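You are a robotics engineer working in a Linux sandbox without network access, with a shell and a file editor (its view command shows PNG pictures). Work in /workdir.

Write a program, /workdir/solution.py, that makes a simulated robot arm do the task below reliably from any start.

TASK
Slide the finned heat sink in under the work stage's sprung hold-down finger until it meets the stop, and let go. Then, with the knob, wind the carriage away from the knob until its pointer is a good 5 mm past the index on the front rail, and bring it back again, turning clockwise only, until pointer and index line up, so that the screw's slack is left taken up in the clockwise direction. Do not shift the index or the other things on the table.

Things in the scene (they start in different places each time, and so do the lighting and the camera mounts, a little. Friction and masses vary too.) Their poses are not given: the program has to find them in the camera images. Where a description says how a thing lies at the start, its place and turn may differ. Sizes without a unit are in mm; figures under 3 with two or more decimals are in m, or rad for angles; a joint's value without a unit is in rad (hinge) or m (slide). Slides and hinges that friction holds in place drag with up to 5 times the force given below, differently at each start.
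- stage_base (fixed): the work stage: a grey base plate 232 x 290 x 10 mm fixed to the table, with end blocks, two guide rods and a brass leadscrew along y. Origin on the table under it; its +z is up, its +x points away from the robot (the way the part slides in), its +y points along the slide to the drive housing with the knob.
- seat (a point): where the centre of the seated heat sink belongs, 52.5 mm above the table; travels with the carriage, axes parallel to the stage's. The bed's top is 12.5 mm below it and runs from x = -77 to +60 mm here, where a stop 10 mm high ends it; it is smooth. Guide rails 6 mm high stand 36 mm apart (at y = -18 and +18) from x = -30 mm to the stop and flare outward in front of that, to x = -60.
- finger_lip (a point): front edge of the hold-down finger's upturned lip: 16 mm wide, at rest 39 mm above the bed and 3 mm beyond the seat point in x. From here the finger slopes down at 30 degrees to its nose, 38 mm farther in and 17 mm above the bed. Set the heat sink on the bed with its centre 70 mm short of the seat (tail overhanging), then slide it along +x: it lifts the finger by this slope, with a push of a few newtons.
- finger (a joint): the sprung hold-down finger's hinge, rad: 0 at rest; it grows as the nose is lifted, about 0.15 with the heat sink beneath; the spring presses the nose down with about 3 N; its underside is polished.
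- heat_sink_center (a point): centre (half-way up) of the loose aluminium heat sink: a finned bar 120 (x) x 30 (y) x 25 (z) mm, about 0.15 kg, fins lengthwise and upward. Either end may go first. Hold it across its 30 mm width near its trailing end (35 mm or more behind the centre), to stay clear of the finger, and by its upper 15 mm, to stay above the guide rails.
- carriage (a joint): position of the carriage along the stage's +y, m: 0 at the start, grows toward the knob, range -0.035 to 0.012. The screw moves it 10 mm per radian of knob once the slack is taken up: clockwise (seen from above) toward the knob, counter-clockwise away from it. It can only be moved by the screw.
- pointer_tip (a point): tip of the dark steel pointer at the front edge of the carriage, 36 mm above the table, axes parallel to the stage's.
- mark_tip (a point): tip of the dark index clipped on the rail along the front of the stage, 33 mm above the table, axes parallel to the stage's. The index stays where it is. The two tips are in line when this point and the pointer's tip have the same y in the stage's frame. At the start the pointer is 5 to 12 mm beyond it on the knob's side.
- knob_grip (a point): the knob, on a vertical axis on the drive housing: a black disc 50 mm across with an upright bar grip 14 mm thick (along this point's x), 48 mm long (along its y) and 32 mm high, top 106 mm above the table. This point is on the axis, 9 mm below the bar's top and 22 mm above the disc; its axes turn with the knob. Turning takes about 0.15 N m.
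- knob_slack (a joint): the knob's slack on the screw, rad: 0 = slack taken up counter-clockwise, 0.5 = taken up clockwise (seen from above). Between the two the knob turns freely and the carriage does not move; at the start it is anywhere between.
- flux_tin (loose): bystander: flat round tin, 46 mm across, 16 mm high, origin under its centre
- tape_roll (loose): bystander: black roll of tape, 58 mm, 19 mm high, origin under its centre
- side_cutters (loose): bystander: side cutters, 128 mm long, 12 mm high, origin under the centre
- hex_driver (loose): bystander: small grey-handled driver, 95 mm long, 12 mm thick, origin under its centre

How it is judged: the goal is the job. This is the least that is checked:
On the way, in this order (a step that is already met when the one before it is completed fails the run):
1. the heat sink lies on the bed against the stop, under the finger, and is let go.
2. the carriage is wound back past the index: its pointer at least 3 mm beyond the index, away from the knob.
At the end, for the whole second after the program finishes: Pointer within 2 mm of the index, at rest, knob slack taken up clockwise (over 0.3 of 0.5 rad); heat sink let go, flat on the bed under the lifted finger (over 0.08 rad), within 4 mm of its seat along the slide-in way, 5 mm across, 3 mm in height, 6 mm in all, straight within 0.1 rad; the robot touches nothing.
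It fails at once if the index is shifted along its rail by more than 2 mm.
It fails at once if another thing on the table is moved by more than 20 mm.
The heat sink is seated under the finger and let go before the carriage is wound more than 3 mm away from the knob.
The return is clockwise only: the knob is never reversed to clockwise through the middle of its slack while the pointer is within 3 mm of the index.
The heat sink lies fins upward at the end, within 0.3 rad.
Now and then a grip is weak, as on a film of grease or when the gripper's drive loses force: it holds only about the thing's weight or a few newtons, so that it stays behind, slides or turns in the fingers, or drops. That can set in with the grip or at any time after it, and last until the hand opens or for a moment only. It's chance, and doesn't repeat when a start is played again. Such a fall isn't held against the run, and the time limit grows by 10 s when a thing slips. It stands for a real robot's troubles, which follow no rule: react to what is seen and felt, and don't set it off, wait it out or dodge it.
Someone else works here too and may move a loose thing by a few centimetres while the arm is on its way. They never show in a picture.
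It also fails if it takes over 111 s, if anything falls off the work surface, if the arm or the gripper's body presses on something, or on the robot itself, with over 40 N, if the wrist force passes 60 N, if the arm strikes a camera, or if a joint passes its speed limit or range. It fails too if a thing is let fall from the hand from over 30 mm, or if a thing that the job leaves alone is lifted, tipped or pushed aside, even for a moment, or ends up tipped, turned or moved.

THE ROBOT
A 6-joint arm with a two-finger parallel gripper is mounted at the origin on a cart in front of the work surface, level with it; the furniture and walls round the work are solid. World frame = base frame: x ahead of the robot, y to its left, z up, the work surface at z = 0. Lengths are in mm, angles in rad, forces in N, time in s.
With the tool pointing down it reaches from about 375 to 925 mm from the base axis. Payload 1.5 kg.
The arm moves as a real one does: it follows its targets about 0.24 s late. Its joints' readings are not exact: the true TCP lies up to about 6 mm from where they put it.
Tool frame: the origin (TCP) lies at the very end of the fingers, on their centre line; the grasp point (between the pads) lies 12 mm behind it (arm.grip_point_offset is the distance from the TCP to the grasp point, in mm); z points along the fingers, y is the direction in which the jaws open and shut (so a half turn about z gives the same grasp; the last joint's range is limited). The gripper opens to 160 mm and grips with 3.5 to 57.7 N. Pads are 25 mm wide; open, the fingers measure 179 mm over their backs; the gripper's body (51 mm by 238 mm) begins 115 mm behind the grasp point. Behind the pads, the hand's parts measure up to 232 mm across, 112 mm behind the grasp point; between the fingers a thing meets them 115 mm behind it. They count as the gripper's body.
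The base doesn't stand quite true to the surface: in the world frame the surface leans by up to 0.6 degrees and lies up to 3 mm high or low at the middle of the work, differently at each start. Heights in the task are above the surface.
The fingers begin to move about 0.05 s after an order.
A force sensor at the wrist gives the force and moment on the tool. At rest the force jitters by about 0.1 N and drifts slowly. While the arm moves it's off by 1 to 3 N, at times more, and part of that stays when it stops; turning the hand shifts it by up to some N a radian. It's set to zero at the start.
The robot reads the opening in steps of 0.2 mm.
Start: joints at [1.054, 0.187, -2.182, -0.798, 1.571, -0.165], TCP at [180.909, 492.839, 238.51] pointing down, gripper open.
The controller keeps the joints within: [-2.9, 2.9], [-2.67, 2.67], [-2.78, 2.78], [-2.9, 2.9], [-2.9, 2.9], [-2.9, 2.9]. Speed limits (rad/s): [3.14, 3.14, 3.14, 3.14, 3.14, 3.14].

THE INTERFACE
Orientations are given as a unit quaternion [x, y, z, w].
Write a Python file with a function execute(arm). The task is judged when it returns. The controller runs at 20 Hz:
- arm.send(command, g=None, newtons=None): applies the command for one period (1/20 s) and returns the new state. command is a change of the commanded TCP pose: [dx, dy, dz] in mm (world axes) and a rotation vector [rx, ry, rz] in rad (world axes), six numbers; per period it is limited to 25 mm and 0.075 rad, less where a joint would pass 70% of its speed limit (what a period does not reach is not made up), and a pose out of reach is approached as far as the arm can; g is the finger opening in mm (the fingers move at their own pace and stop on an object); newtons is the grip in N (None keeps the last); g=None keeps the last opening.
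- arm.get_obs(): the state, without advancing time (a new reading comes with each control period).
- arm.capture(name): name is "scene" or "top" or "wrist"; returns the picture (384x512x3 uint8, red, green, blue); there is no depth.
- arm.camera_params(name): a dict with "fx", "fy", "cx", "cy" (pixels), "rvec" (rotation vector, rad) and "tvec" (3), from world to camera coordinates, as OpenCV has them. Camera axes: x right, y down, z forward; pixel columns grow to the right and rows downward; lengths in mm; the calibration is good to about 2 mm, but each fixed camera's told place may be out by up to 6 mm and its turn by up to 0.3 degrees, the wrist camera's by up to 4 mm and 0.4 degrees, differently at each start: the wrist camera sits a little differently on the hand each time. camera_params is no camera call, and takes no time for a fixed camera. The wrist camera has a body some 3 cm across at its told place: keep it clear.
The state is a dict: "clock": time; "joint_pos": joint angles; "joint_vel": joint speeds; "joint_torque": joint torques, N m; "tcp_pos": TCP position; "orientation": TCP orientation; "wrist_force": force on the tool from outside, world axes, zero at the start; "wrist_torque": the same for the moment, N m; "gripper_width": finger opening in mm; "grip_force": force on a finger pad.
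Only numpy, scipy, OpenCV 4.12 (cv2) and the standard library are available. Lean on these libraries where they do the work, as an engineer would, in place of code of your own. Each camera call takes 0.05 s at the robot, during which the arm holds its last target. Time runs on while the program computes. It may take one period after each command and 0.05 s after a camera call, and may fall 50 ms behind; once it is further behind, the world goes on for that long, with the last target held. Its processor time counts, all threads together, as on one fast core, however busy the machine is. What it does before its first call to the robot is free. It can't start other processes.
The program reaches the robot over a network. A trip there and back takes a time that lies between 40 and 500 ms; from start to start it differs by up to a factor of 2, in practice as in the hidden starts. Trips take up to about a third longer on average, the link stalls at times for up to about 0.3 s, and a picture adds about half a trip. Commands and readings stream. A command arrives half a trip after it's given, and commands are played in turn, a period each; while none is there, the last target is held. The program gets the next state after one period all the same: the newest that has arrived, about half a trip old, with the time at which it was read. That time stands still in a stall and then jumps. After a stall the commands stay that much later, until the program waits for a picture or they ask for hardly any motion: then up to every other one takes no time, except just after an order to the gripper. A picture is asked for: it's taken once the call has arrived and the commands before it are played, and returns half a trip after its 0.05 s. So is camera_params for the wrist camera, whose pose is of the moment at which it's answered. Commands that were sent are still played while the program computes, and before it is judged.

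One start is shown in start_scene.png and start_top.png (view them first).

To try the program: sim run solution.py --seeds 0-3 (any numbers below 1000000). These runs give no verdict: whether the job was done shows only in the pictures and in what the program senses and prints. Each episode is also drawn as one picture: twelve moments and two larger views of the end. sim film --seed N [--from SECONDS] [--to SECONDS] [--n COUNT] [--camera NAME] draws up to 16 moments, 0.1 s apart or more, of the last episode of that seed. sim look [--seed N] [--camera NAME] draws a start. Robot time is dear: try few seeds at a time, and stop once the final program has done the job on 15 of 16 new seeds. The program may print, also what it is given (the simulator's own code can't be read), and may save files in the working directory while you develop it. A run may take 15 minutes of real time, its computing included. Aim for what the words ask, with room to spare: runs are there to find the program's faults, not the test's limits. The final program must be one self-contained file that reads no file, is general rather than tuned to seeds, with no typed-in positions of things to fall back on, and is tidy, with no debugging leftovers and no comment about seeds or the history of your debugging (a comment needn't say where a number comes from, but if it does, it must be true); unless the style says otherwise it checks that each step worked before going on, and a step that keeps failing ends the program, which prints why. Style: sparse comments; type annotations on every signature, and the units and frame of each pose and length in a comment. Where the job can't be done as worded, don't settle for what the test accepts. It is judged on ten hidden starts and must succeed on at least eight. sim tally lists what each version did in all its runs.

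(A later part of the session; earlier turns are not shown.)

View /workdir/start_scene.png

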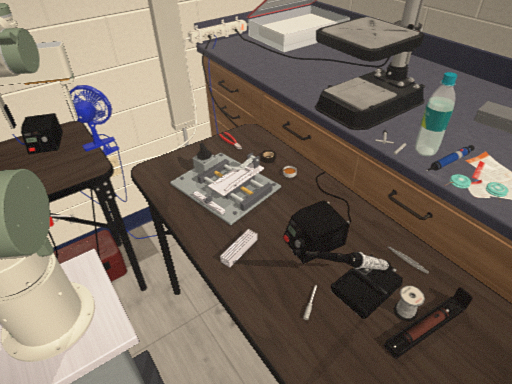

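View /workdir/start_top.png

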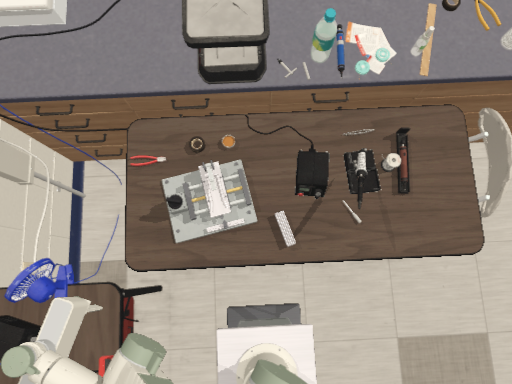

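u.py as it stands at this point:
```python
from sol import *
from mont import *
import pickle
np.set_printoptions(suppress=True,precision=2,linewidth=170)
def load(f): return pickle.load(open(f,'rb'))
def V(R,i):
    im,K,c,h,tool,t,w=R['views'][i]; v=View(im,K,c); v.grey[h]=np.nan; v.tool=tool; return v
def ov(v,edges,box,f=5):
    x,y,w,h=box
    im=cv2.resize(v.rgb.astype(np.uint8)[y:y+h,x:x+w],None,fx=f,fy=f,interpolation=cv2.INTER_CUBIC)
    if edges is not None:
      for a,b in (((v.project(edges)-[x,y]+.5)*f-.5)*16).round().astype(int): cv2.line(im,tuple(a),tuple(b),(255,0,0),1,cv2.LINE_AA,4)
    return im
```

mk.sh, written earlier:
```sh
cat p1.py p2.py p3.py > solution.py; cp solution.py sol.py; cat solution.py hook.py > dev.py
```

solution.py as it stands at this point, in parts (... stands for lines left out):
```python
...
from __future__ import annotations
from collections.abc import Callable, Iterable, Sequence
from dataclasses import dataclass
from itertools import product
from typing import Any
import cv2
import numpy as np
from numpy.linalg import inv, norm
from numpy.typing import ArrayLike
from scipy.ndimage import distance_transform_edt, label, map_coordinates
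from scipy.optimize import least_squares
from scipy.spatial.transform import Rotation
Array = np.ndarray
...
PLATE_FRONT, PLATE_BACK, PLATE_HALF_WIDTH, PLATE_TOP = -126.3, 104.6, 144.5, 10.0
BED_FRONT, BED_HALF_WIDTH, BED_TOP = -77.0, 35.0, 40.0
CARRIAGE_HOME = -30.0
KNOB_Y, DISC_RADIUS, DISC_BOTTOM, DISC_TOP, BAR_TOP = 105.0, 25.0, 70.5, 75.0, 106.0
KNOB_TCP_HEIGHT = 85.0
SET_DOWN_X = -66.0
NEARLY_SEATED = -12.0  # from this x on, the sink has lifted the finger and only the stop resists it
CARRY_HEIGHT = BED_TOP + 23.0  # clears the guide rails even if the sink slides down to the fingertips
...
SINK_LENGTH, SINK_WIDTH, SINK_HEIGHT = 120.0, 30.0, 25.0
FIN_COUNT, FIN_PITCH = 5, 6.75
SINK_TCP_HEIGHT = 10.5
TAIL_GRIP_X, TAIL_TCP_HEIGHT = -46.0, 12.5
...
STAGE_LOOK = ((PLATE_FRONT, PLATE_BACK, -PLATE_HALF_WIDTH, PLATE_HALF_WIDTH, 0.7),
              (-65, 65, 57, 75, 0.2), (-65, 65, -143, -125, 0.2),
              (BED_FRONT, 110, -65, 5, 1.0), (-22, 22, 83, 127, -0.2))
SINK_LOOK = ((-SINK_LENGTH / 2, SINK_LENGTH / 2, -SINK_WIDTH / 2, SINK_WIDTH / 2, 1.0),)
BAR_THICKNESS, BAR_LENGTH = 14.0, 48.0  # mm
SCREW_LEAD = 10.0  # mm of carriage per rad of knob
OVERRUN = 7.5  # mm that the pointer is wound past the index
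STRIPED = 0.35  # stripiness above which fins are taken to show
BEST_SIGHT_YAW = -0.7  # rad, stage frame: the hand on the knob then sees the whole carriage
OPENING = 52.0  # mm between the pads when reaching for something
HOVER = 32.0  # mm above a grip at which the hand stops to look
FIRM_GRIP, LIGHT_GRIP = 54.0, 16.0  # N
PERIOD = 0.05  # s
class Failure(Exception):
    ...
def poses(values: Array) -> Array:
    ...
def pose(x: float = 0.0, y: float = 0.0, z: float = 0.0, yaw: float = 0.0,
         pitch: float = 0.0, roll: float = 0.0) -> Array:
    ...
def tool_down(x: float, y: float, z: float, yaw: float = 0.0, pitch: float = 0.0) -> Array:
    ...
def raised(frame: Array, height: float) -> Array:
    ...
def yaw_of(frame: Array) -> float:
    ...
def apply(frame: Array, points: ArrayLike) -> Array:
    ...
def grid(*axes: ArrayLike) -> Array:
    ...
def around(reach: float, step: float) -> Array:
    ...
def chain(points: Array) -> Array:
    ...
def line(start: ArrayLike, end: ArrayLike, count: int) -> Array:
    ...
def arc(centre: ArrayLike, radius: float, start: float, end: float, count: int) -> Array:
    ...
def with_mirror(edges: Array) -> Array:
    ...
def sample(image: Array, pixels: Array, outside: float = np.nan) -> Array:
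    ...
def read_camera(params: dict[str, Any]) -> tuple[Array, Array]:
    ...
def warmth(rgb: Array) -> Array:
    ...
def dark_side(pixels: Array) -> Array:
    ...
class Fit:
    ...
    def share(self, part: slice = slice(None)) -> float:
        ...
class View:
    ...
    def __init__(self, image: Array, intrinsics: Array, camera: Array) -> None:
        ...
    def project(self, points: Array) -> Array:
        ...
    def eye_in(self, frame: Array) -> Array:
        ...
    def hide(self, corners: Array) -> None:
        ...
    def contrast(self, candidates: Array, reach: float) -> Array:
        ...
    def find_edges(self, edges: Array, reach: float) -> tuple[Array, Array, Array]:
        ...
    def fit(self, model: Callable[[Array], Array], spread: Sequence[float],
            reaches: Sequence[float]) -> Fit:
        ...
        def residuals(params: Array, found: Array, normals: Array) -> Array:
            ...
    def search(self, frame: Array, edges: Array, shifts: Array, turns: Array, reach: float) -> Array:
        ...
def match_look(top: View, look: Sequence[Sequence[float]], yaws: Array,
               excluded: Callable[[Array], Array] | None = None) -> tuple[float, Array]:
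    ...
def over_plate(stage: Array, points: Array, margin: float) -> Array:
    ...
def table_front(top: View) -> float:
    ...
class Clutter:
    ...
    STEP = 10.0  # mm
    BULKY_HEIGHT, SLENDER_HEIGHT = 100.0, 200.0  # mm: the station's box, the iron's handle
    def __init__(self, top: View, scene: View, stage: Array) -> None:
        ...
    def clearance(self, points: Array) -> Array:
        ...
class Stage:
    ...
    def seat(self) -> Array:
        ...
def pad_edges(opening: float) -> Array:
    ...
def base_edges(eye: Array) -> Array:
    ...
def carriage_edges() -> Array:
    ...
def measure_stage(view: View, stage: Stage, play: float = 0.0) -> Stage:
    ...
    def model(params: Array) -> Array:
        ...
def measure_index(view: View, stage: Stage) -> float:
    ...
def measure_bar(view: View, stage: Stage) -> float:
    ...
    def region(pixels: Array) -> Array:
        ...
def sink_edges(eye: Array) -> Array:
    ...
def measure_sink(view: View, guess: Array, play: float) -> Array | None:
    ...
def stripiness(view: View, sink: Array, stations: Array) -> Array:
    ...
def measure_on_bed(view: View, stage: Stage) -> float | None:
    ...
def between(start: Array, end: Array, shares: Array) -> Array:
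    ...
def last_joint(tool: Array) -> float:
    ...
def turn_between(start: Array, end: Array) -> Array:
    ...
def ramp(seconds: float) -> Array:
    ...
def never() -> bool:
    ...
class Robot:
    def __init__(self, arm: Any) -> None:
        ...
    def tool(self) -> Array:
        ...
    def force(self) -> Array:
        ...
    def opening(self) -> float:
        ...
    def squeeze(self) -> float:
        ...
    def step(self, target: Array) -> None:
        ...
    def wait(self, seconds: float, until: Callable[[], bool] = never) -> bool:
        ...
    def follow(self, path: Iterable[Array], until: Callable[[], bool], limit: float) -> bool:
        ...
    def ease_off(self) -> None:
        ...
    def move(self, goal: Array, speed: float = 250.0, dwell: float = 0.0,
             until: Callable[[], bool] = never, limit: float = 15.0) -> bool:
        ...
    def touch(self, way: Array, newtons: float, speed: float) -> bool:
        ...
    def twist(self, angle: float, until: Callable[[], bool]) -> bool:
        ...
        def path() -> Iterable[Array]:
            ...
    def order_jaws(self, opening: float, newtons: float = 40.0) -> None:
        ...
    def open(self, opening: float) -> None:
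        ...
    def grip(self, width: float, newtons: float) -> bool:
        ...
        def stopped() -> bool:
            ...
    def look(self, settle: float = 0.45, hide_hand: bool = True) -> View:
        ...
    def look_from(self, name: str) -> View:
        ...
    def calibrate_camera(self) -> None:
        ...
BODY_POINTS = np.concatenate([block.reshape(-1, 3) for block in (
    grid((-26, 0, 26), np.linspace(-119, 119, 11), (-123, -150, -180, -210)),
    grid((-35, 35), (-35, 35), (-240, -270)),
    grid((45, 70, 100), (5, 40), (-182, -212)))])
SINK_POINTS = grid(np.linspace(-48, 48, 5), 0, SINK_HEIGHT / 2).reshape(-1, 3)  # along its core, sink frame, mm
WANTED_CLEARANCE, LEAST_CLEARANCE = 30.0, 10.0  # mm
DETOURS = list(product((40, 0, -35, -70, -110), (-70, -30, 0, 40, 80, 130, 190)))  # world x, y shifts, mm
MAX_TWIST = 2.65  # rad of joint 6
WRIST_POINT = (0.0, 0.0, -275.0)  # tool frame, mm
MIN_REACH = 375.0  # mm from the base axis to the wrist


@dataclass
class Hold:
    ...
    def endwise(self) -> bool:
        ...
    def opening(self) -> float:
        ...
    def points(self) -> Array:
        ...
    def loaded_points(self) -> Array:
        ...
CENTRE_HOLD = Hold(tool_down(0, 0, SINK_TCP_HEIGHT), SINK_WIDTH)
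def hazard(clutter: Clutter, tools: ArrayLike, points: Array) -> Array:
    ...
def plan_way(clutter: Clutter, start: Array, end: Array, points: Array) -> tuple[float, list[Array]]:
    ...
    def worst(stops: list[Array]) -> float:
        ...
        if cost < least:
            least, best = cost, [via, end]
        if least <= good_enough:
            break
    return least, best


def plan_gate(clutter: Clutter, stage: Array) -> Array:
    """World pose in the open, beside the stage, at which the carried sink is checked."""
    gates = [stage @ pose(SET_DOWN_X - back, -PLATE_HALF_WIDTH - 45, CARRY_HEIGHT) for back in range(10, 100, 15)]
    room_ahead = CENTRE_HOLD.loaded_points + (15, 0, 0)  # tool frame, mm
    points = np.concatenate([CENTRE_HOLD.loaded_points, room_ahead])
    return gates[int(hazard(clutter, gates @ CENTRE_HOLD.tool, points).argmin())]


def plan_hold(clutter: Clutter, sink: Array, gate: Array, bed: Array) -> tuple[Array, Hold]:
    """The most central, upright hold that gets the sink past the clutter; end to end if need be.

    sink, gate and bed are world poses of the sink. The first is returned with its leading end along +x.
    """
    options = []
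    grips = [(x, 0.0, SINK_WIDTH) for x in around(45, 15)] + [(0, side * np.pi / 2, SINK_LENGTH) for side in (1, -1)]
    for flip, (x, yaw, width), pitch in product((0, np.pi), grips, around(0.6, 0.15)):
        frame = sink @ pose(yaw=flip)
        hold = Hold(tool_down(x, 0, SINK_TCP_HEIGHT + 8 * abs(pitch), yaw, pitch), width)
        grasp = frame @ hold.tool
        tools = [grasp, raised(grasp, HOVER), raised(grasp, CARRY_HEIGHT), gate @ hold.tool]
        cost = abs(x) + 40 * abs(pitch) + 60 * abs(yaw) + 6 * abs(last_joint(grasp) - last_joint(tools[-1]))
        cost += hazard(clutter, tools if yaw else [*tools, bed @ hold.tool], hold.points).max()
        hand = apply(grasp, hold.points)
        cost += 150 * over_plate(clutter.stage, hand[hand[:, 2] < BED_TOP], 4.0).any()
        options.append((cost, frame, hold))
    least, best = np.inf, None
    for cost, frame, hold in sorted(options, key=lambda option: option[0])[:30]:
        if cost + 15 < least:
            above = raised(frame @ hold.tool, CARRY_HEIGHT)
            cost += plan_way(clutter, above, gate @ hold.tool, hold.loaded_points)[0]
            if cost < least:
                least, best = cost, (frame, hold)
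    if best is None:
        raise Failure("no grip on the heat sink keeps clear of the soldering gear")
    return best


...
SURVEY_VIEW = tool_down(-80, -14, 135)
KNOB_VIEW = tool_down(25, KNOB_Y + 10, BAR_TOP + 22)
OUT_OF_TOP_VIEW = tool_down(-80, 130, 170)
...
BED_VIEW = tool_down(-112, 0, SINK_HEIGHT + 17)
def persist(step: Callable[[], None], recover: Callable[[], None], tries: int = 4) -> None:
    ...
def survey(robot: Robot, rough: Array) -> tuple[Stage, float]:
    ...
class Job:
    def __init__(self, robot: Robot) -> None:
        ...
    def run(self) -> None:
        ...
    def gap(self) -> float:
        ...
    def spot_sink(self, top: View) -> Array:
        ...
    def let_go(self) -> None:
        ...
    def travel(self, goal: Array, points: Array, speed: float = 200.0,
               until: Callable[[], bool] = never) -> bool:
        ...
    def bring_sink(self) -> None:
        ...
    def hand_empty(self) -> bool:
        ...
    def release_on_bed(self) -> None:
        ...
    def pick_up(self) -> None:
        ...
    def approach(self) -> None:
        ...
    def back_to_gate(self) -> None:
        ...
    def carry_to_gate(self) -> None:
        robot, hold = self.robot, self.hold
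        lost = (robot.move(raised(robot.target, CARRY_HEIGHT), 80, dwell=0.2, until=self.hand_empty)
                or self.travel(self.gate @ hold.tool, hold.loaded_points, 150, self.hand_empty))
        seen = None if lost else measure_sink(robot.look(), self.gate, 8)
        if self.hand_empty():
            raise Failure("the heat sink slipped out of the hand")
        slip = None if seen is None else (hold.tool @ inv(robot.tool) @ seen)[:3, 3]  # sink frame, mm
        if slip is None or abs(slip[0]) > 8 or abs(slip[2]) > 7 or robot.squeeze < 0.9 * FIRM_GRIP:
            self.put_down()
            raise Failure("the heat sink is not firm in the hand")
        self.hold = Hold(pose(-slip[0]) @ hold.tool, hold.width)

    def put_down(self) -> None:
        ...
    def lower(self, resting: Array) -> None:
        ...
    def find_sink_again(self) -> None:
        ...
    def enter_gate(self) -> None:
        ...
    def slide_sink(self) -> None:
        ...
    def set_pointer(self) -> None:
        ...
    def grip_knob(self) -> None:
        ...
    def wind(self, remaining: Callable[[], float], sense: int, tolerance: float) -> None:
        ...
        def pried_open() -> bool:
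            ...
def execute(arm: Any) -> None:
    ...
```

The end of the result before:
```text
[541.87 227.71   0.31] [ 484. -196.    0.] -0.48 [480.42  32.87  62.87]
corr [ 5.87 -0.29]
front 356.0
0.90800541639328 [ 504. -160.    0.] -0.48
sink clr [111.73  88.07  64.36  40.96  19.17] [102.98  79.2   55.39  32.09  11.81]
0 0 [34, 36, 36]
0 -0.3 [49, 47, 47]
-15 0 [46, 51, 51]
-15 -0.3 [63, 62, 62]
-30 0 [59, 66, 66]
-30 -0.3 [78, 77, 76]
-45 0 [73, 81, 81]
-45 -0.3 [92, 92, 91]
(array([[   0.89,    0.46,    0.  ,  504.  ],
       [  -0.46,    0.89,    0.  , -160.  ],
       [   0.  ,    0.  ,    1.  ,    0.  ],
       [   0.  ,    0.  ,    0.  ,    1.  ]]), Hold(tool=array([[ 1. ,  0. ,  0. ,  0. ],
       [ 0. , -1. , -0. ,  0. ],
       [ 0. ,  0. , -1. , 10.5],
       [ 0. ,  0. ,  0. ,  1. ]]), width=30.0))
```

```bash
cd /workdir && cp solution.py v15.py && python3 - <<'E'
import re
for f in ('p2.py','p3.py'):
    s=open(f).read()
    s=s.replace('''MAX_TWIST = 2.65''','''SLANTS = grid(around(36, 18), around(36, 18), CARRY_HEIGHT).reshape(-1, 3)  # ways of lifting, world, mm
MAX_TWIST = 2.65''')
    s=s.replace('''def plan_gate(''','''def plan_lift(clutter: Clutter, grasp: Array, hold: Hold) -> tuple[float, Array]:
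    """Cost and end of the lift from grasp (world tool poses): straight up, or slanting away from clutter."""
    ends, middles = (np.array([pose(*slant * share) @ grasp for slant in SLANTS]) for share in (1.0, 0.5))
    costs = np.maximum(hazard(clutter, ends, hold.loaded_points), hazard(clutter, middles, hold.points))
    costs += 0.3 * norm(SLANTS[:, :2], axis=1)
    return float(costs.min()), ends[costs.argmin()]


def plan_gate(''')
    s=s.replace('''            above = raised(frame @ hold.tool, CARRY_HEIGHT)
            cost += plan_way(clutter, above, gate @ hold.tool, hold.loaded_points)[0]
''','''            lifting, above = plan_lift(clutter, frame @ hold.tool, hold)
            cost += max(lifting, plan_way(clutter, above, gate @ hold.tool, hold.loaded_points)[0])
''')
    s=s.replace('''        lost = (robot.move(raised(robot.target, CARRY_HEIGHT), 80, dwell=0.2, until=self.hand_empty)
''','''        _, lifted = plan_lift(self.clutter, robot.target, hold)
        lost = (robot.move(lifted, 80, dwell=0.2, until=self.hand_empty)
''')
    open(f,'w').write(s)
E
sh mk.sh; diff v15.py solution.py
cat > tp2.py <<'E'
import sys
from u import *
import v15
import time
from scipy.spatial import cKDTree
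T1=cKDTree(np.r_[grid(np.arange(580,730,4),np.arange(-245,-138,4),np.arange(0,101,4)).reshape(-1,3),grid(np.arange(570,582,3),np.arange(-232,-210,3),np.arange(10,32,3)).reshape(-1,3)]);T2=cKDTree(np.linspace((498,-314,181),(621,-349,98),40))
base=[(484,-196,-.48),(484,-196,-.48),(524,-104,.4),(544,-100,.7),(428,-164,1.1),(472,-176,2.8),(468,-200,2.2),(468,-320,1.1),(388,-260,1.9),(512,-152,1),(508,-160,1.5),(432,-248,2.4),(456,-356,1.4),(510,-212,.9),(436,-328,1.1),(444,-212,.5),(436,-244,1.4),(476,-252,.6),(488,-188,.5),(448,-316,.3),(516,-200,1.8),(396,-276,1.7),(509,-329,2.07),(484,-204,1.7)]
SK=grid(np.linspace(-60,60,13),(-15,15),(0,25)).reshape(-1,3)
i=int(sys.argv[1]); rng=np.random.default_rng(i); out=[]; old=0;none=0
f,st=(('s31',pose(518,71)),('s26',pose(573,225,0,.1)),('r1890',pose(576,76,0,.18)),('r9924',pose(600,180,0,-.24)),('r5177',pose(612,152)),('r8535',pose(542,228,0,.07)))[i]
R=load('d/%s.pk'%f); cl=Clutter(V(R,0),V(R,1),st); gate=plan_gate(cl,st); bed=st@pose(-66,-30,40)
for k in range(144):
    a=rng.uniform(0,6.28); r=rng.uniform(15,35)
    b=np.array(base[k%24],float)+[r*np.cos(a),r*np.sin(a),rng.uniform(-.4,.4)]; sk=pose(b[0],b[1],0,b[2])
    d0=T1.query(apply(sk,SK))[0].min()
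    if d0<5 or over_plate(st,apply(sk,SK),8).any(): continue
    try: v15.plan_hold(cl,sk,gate,bed)
    except v15.Failure: old+=1
    t=time.process_time()
    try: fr,h=plan_hold(cl,sk,gate,bed)
    except Failure: print(f,'none',b,round(d0)); none+=1; continue
    hp=h.loaded_points; g=fr@h.tool; up=plan_lift(cl,g,h)[1]
    c2,w2=plan_way(cl,up,gate@h.tool,hp); t=time.process_time()-t
    c1,w1=plan_way(cl,gate@h.tool,raised(g,63),h.points)
    W=[g,up,*w2]; P=[T for a,b_ in zip(W,W[1:]) for T in between(a,b_,np.linspace(0,1,30))]; pts=np.concatenate([apply(T,h.points) for T in P])
    sp=np.concatenate([apply(T@inv(h.tool),SK) for T in P]); ds=T1.query(sp)[0].min()
    pl=over_plate(st,sp[sp[:,2]<12],0).any() or over_plate(st,sp[(sp[:,2]<40)&(abs(apply(inv(st),sp)[:,0])<68)],0).any()
    d=min(T1.query(pts)[0].min(),T2.query(pts)[0].min()-8); pit=-np.arcsin(h.tool[2,0])
    out.append((d,h.width>50,h.tool[0,3],abs(pit),t,norm((up-g)[:2,3])))
    if d<8 or t>3 or ds<min(d0,10)-1 or c1==np.inf or pl: print(f,b,'d',round(d),'sink',round(d0),round(ds),h.width,h.tool[0,3],round(pit,2),round(c2),c1,len(w2),round(t,2),pl,(up-g)[:2,3])
o=np.array(out); print(f,len(o),'refused old/new',old,none,'min d',o[:,0].min().round(),'endwise',o[:,1].mean().round(2),'offset',(o[:,2]!=0).mean().round(2),'pitch',(o[:,3]>.1).mean().round(2),'t',o[:,4].max().round(2),'slant',(o[:,5]>1).mean().round(2))
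E
for i in 0 1 2 3 4 5; do OMP_NUM_THREADS=1 python3 tp2.py $i > o$i.txt & done; wait; cat o[0-5].txt
```

```text
undefined set() unused {'Sequence', 'Array', 'Iterable', 'Callable', 'annotations', 'Any', 'execute', 'ArrayLike'}
627a628
> SLANTS = grid(around(36, 18), around(36, 18), CARRY_HEIGHT).reshape(-1, 3)  # ways of lifting, world, mm
700a702,709
> def plan_lift(clutter: Clutter, grasp: Array, hold: Hold) -> tuple[float, Array]:
>     """Cost and end of the lift from grasp (world tool poses): straight up, or slanting away from clutter."""
>     ends, middles = (np.array([pose(*slant * share) @ grasp for slant in SLANTS]) for share in (1.0, 0.5))
>     costs = np.maximum(hazard(clutter, ends, hold.loaded_points), hazard(clutter, middles, hold.points))
>     costs += 0.3 * norm(SLANTS[:, :2], axis=1)
>     return float(costs.min()), ends[costs.argmin()]
> 
> 
729,730c738,739
<             above = raised(frame @ hold.tool, CARRY_HEIGHT)
<             cost += plan_way(clutter, above, gate @ hold.tool, hold.loaded_points)[0]
---
>             lifting, above = plan_lift(clutter, frame @ hold.tool, hold)
>             cost += max(lifting, plan_way(clutter, above, gate @ hold.tool, hold.loaded_points)[0])
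891c900,901
<         lost = (robot.move(raised(robot.target, CARRY_HEIGHT), 80, dwell=0.2, until=self.hand_empty)
---
>         _, lifted = plan_lift(self.clutter, robot.target, hold)
>         lost = (robot.move(lifted, 80, dwell=0.2, until=self.hand_empty)
s31 [ 540.49 -155.54    1.12] d 14 sink 14 14 120.0 0.0 0.45 16 127.38589756612899 2 0.14 True [-18.  36.]
s31 [ 495.84 -237.64    0.63] d 3 sink 17 17 30.0 0.0 0.3 8 14.179666178177143 2 0.09 False [ 0. 18.]
s31 none [ 529.98 -341.7     2.36] 89
s31 126 refused old/new 2 1 min d 3.0 endwise 0.03 offset 0.4 pitch 0.61 t 2.51 slant 0.33
s26 none [ 535.72 -201.38    1.18] 8
s26 [ 488.24 -319.26    1.04] d 25 sink 57 57 30.0 15.0 0.45 38 inf 2 2.03 False [-18.   0.]
s26 none [ 528.06 -203.06    1.11] 12
s26 none [ 535.02 -222.74    1.88] 15
s26 [ 498.42 -201.85    0.57] d 21 sink 23 23 30.0 45.0 0.6 87 inf 2 0.34 False [-18.   0.]
s26 none [ 540.56 -212.25    1.49] 14
s26 136 refused old/new 8 4 min d 14.0 endwise 0.07 offset 0.38 pitch 0.65 t 2.68 slant 0.38
r1890 [ 489.17 -335.23    1.75] d -6 sink 88 42 30.0 0.0 -0.3 15 62.52700058468398 2 0.35 False [  0. -18.]
r1890 [ 524.97 -177.23    1.55] d 24 sink 31 31 120.0 0.0 -0.6 140 inf 2 0.13 False [-18.   0.]
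r1890 none [ 540.18 -192.09    1.61] 13
r1890 [ 478.96 -347.62    1.68] d 7 sink 99 42 30.0 0.0 -0.3 8 18.302409396231653 2 0.75 False [-36.  18.]
r1890 [ 503.82 -352.52    1.9 ] d 2 sink 92 42 30.0 0.0 -0.3 22 48.55373875340017 2 0.53 False [-36.   0.]
r1890 [ 523.57 -136.62    0.74] d 34 sink 26 26 30.0 -45.0 -0.0 0 17.568438997858166 1 0.06 True [-18.  36.]
r1890 [ 434.72 -359.07    1.8 ] d 5 sink 149 42 30.0 0.0 -0.3 1 0.6210887127390307 2 0.19 False [0. 0.]
r1890 129 refused old/new 4 1 min d -6.0 endwise 0.02 offset 0.28 pitch 0.74 t 0.75 slant 0.35
r9924 none [ 519.85 -343.84    2.44] 99
r9924 none [ 537.55 -313.83    2.37] 64
r9924 138 refused old/new 4 2 min d 9.0 endwise 0.02 offset 0.3 pitch 0.56 t 2.43 slant 0.31
r5177 140 refused old/new 3 0 min d 12.0 endwise 0.05 offset 0.26 pitch 0.64 t 1.57 slant 0.34
r8535 [ 442.05 -324.02    1.09] d 28 sink 98 98 30.0 30.0 0.6 34 34.17829940168611 2 3.08 False [0. 0.]
r8535 none [ 524.29 -341.65    2.16] 84
r8535 none [ 526.2  -333.49    2.3 ] 84
r8535 [ 516.48 -195.75    0.78] d 7 sink 10 10 30.0 -45.0 0.15 17 42.88110494286296 2 0.15 False [ 0. 18.]
r8535 135 refused old/new 3 2 min d 7.0 endwise 0.11 offset 0.31 pitch 0.73 t 3.08 slant 0.3
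```

```bash
cd /workdir && cat > t7.py <<'E'
from u import *
import glob
ims=[]
for f in sorted(glob.glob('d/*.pk')):
    try:
        R=load(f); top,sc=V(R,0),V(R,1)
    except Exception as e: continue
    s,st=match_look(top,STAGE_LOOK,around(.6,.06))
    cl=Clutter(top,sc,st); c=cl.clearance(np.linspace((498,-314,181),(621,-349,98),10)); print(f,c.round())
    if c[0]>9 or 'r1890' in f:
        g=np.argwhere(cl.distances==0)*10+cl.origin; g=g[g[:,2]>100]; row=[]
        for v in (top,sc):
            c=v.project(np.array([[540,-320,150.]]))[0].astype(int); x,y=c[0]-40,c[1]-30
            im=ov(v,None,(x,y,80,60),5); im2=ov(v,line((498,-314,181),(621,-349,98),1),(x,y,80,60),5)
            for p in ((v.project(g)-[x,y]+.5)*5).astype(int): cv2.circle(im2,tuple(p),1,(0,255,0),-1)
            row+=[np.clip(im*2.,0,255).astype(np.uint8),im2]
        ims.append(np.hstack(row))
cv2.imwrite('m.png',np.vstack(ims[:5])[...,::-1])
E
python3 t7.py
```

View /workdir/m.png

```text
d/i103.pk [14.  9. 11.  8. 16. 29. 26. 16.  7.  0.]
d/i108.pk [ 0.  0.  0.  9. 14. 28. 26. 16.  7.  0.]
d/j108.pk [ 0.  0.  0.  9. 14. 28. 26. 16.  7.  0.]
d/r1278.pk [ 6.  1.  1. 11. 17. 30. 26. 16.  7.  0.]
d/r1890.pk [14.  9. 11.  8. 16. 29. 26. 16.  7.  0.]
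d/r3359.pk [12.  7.  2. 12. 17. 30. 28. 16.  7.  0.]
d/r4600.pk [ 6.  8.  3. 12. 17. 30. 28. 16.  7.  0.]
d/r4777.pk [ 4.  0.  3. 12. 26. 35. 26. 16.  7.  0.]
d/r5177.pk [13.  8.  7.  8. 18. 33. 28. 16.  7.  0.]
d/r5615.pk [ 0.  0.  2. 11. 26. 37. 28. 16.  7.  0.]
d/r6738.pk [ 2.  0.  1. 14. 30. 38. 28. 16.  7.  0.]
d/r682.pk [ 0.  0.  0.  9. 14. 28. 26. 16.  7.  0.]
d/r7156.pk [ 2.  0.  1. 11. 26. 38. 28. 16.  7.  0.]
d/r8535.pk [ 2.  0.  0.  9. 24. 35. 26. 16.  7.  0.]
d/r8816.pk [ 2.  0.  0. 11. 17. 30. 28. 16.  7.  0.]
d/r8852.pk [ 2.  0.  1.  0. 12. 23. 28. 16.  7.  0.]
d/r9437.pk [ 1.  0.  1. 12. 26. 37. 26. 16.  7.  0.]
d/r9924.pk [ 2.  0.  1. 11. 26. 38. 28. 16.  7.  0.]
d/s1.pk [ 6.  8.  3. 12. 17. 30. 28. 16.  7.  0.]
d/s20.pk [ 2.  0.  0. 11. 17. 30. 28. 16.  7.  0.]
d/s26.pk [ 4.  0.  3. 12. 26. 35. 26. 16.  7.  0.]
d/s26b.pk [ 4.  0.  3. 12. 26. 35. 26. 16.  7.  0.]
d/s31.pk [12.  7.  2. 12. 17. 30. 28. 16.  7.  0.]
```

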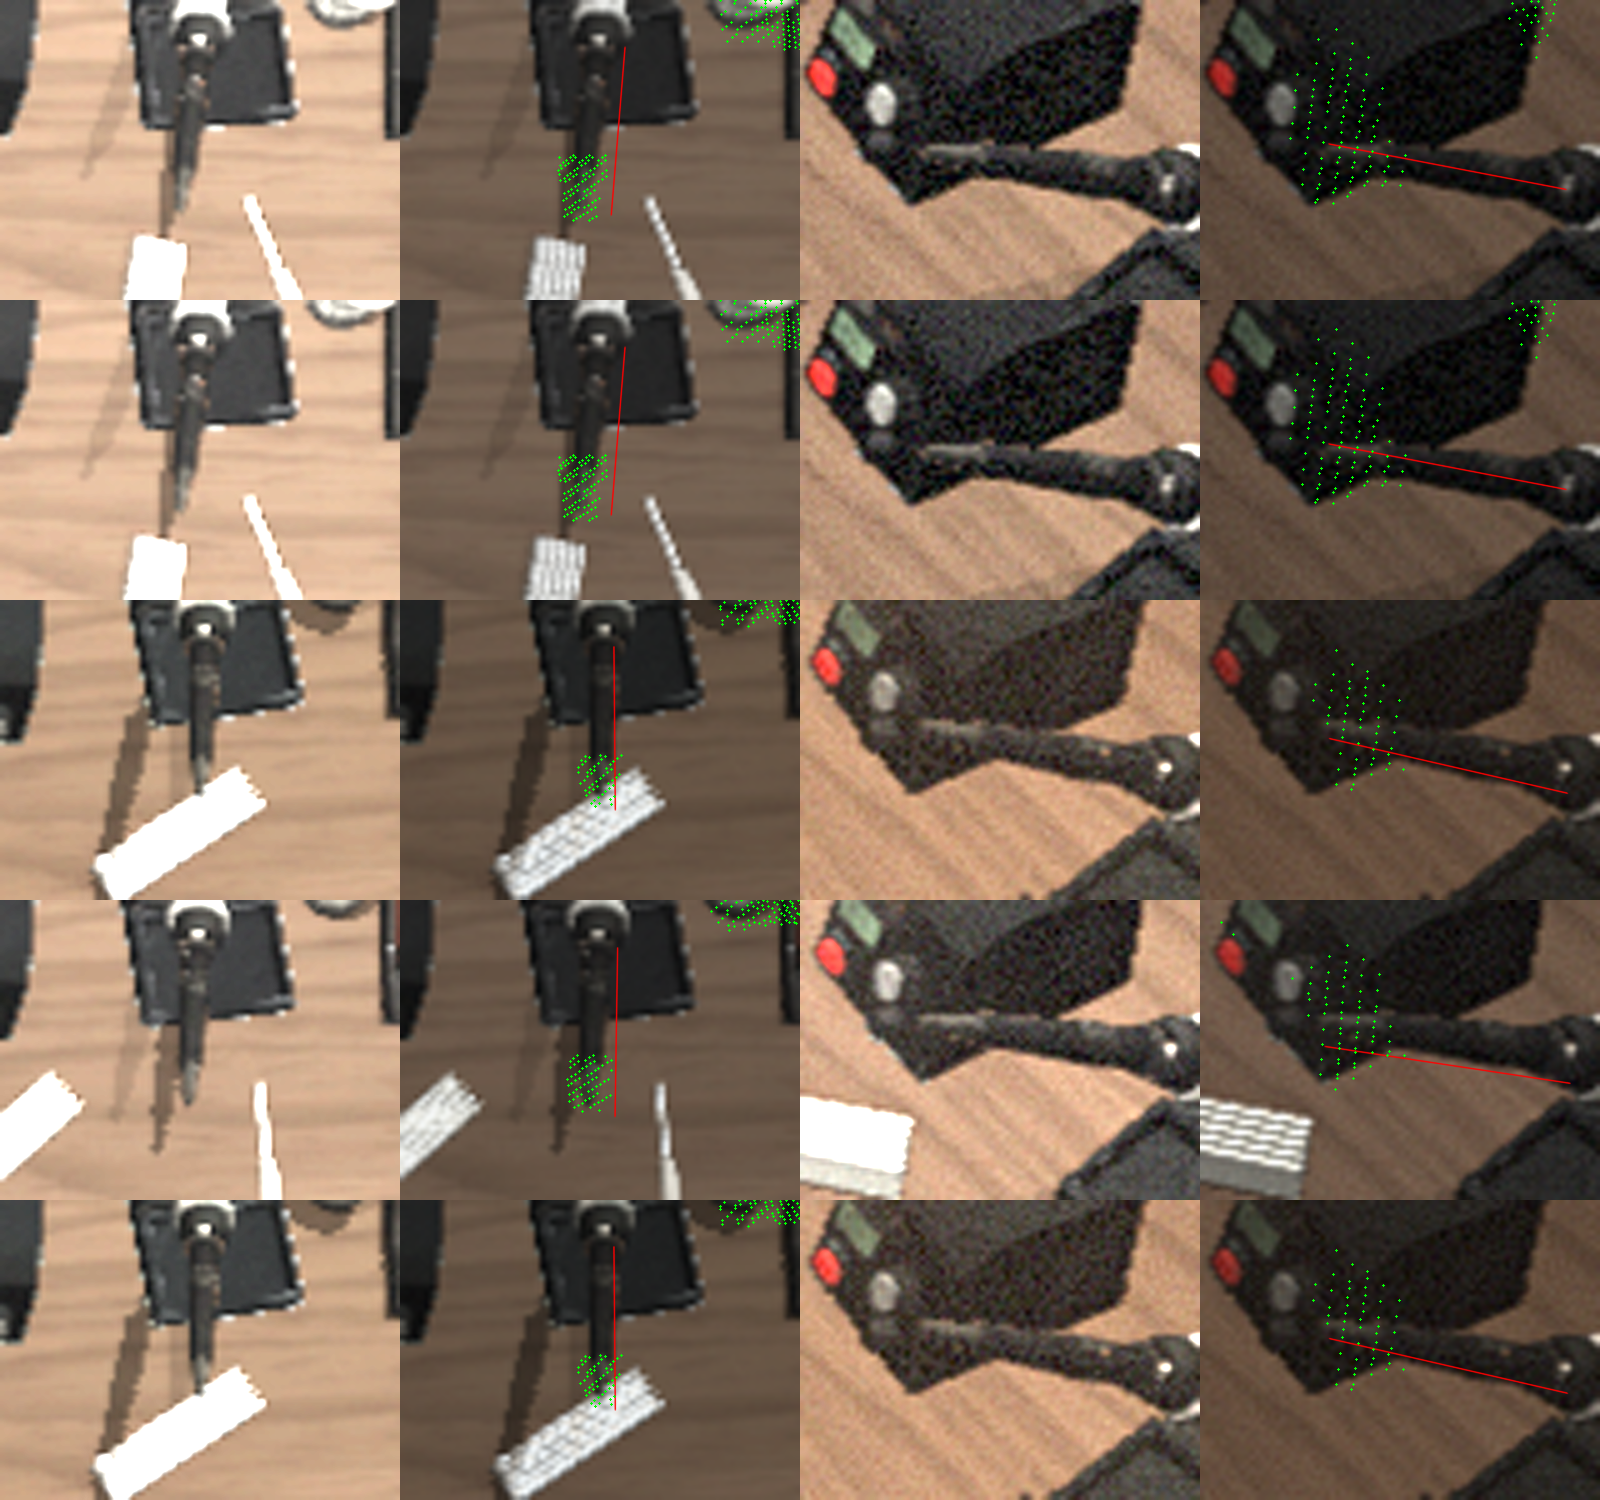

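```bash
cd /workdir && python3 - <<'E'
for f in ('p2.py','p3.py'):
    s=open(f).read()
    s=s.replace('''SLANTS = grid(around(36, 18), around(36, 18), CARRY_HEIGHT).reshape(-1, 3)  # ways of lifting, world, mm
''','''SLANTS = np.array([0.0, 15.0, 30.0, 45.0])  # mm that a lift may draw back along the world's x
''')
    if 'def plan_lift' in s:
        a=s.index('def plan_lift'); b=s.index('def plan_gate')
        s=s[:a]+'''def plan_lift(clutter: Clutter, grasp: Array, hold: Hold) -> tuple[float, Array]:
    """Cost and end of the lift from grasp (world tool poses): straight up, or drawing back from the clutter."""
    ends = np.array([pose(-slant, 0, CARRY_HEIGHT) @ grasp for slant in SLANTS])
    costs = np.maximum(hazard(clutter, ends, hold.loaded_points), hazard(clutter, (grasp + ends) / 2, hold.points))
    best = np.argmin(costs + SLANTS)
    return float(costs[best] + SLANTS[best]), ends[best]


'''+s[b:]
    open(f,'w').write(s)
E
sh mk.sh; diff v15.py solution.py; awk 'length>120' solution.py
for i in 0 1 2 3 4 5; do OMP_NUM_THREADS=1 python3 tp2.py $i > o$i.txt & done; wait; cat o[0-5].txt
```

```text
undefined set() unused {'Array', 'Iterable', 'Callable', 'Any', 'execute', 'Sequence', 'annotations', 'ArrayLike'}
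627a628
> SLANTS = np.array([0.0, 15.0, 30.0, 45.0])  # mm that a lift may draw back along the world's x
700a702,709
> def plan_lift(clutter: Clutter, grasp: Array, hold: Hold) -> tuple[float, Array]:
>     """Cost and end of the lift from grasp (world tool poses): straight up, or drawing back from the clutter."""
>     ends = np.array([pose(-slant, 0, CARRY_HEIGHT) @ grasp for slant in SLANTS])
>     costs = np.maximum(hazard(clutter, ends, hold.loaded_points), hazard(clutter, (grasp + ends) / 2, hold.points))
>     best = np.argmin(costs + SLANTS)
>     return float(costs[best] + SLANTS[best]), ends[best]
> 
> 
729,730c738,739
<             above = raised(frame @ hold.tool, CARRY_HEIGHT)
<             cost += plan_way(clutter, above, gate @ hold.tool, hold.loaded_points)[0]
---
>             lifting, above = plan_lift(clutter, frame @ hold.tool, hold)
>             cost += max(lifting, plan_way(clutter, above, gate @ hold.tool, hold.loaded_points)[0])
891c900,901
<         lost = (robot.move(raised(robot.target, CARRY_HEIGHT), 80, dwell=0.2, until=self.hand_empty)
---
>         _, lifted = plan_lift(self.clutter, robot.target, hold)
>         lost = (robot.move(lifted, 80, dwell=0.2, until=self.hand_empty)
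s31 [ 495.84 -237.64    0.63] d 3 sink 17 17 30.0 0.0 0.3 14 14.179666178177143 2 0.13 False [0. 0.]
s31 none [ 529.98 -341.7     2.36] 89
s31 126 refused old/new 2 1 min d 3.0 endwise 0.06 offset 0.4 pitch 0.63 t 2.32 slant 0.16
s26 none [ 535.72 -201.38    1.18] 8
s26 none [ 528.06 -203.06    1.11] 12
s26 none [ 535.02 -222.74    1.88] 15
s26 none [ 540.56 -212.25    1.49] 14
s26 136 refused old/new 8 4 min d 14.0 endwise 0.08 offset 0.36 pitch 0.67 t 2.38 slant 0.23
r1890 [ 489.17 -335.23    1.75] d -6 sink 88 42 30.0 0.0 -0.3 26 62.52700058468398 2 0.39 False [-30.   0.]
r1890 none [ 524.97 -177.23    1.55] 31
r1890 none [ 540.18 -192.09    1.61] 13
r1890 [ 478.96 -347.62    1.68] d -1 sink 99 42 30.0 15.0 -0.3 26 72.16517403660713 2 0.77 False [-15.   0.]
r1890 [ 503.82 -352.52    1.9 ] d 2 sink 92 42 30.0 0.0 -0.3 20 48.55373875340017 2 0.71 False [-30.   0.]
r1890 [ 434.72 -359.07    1.8 ] d 5 sink 149 42 30.0 0.0 -0.3 1 0.6210887127390307 2 0.2 False [0. 0.]
r1890 128 refused old/new 4 2 min d -6.0 endwise 0.02 offset 0.29 pitch 0.76 t 0.77 slant 0.2
r9924 none [ 519.85 -343.84    2.44] 99
r9924 none [ 537.55 -313.83    2.37] 64
r9924 138 refused old/new 4 2 min d 8.0 endwise 0.02 offset 0.31 pitch 0.57 t 2.7 slant 0.11
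r5177 [ 488.16 -231.61    0.55] d 6 sink 23 23 30.0 0.0 -0.6 11 10.50836612329838 2 0.09 False [0. 0.]
r5177 140 refused old/new 3 0 min d 6.0 endwise 0.05 offset 0.26 pitch 0.65 t 1.67 slant 0.14
r8535 none [ 524.29 -341.65    2.16] 84
r8535 none [ 526.2  -333.49    2.3 ] 84
r8535 135 refused old/new 3 2 min d 15.0 endwise 0.12 offset 0.31 pitch 0.74 t 2.95 slant 0.12
```

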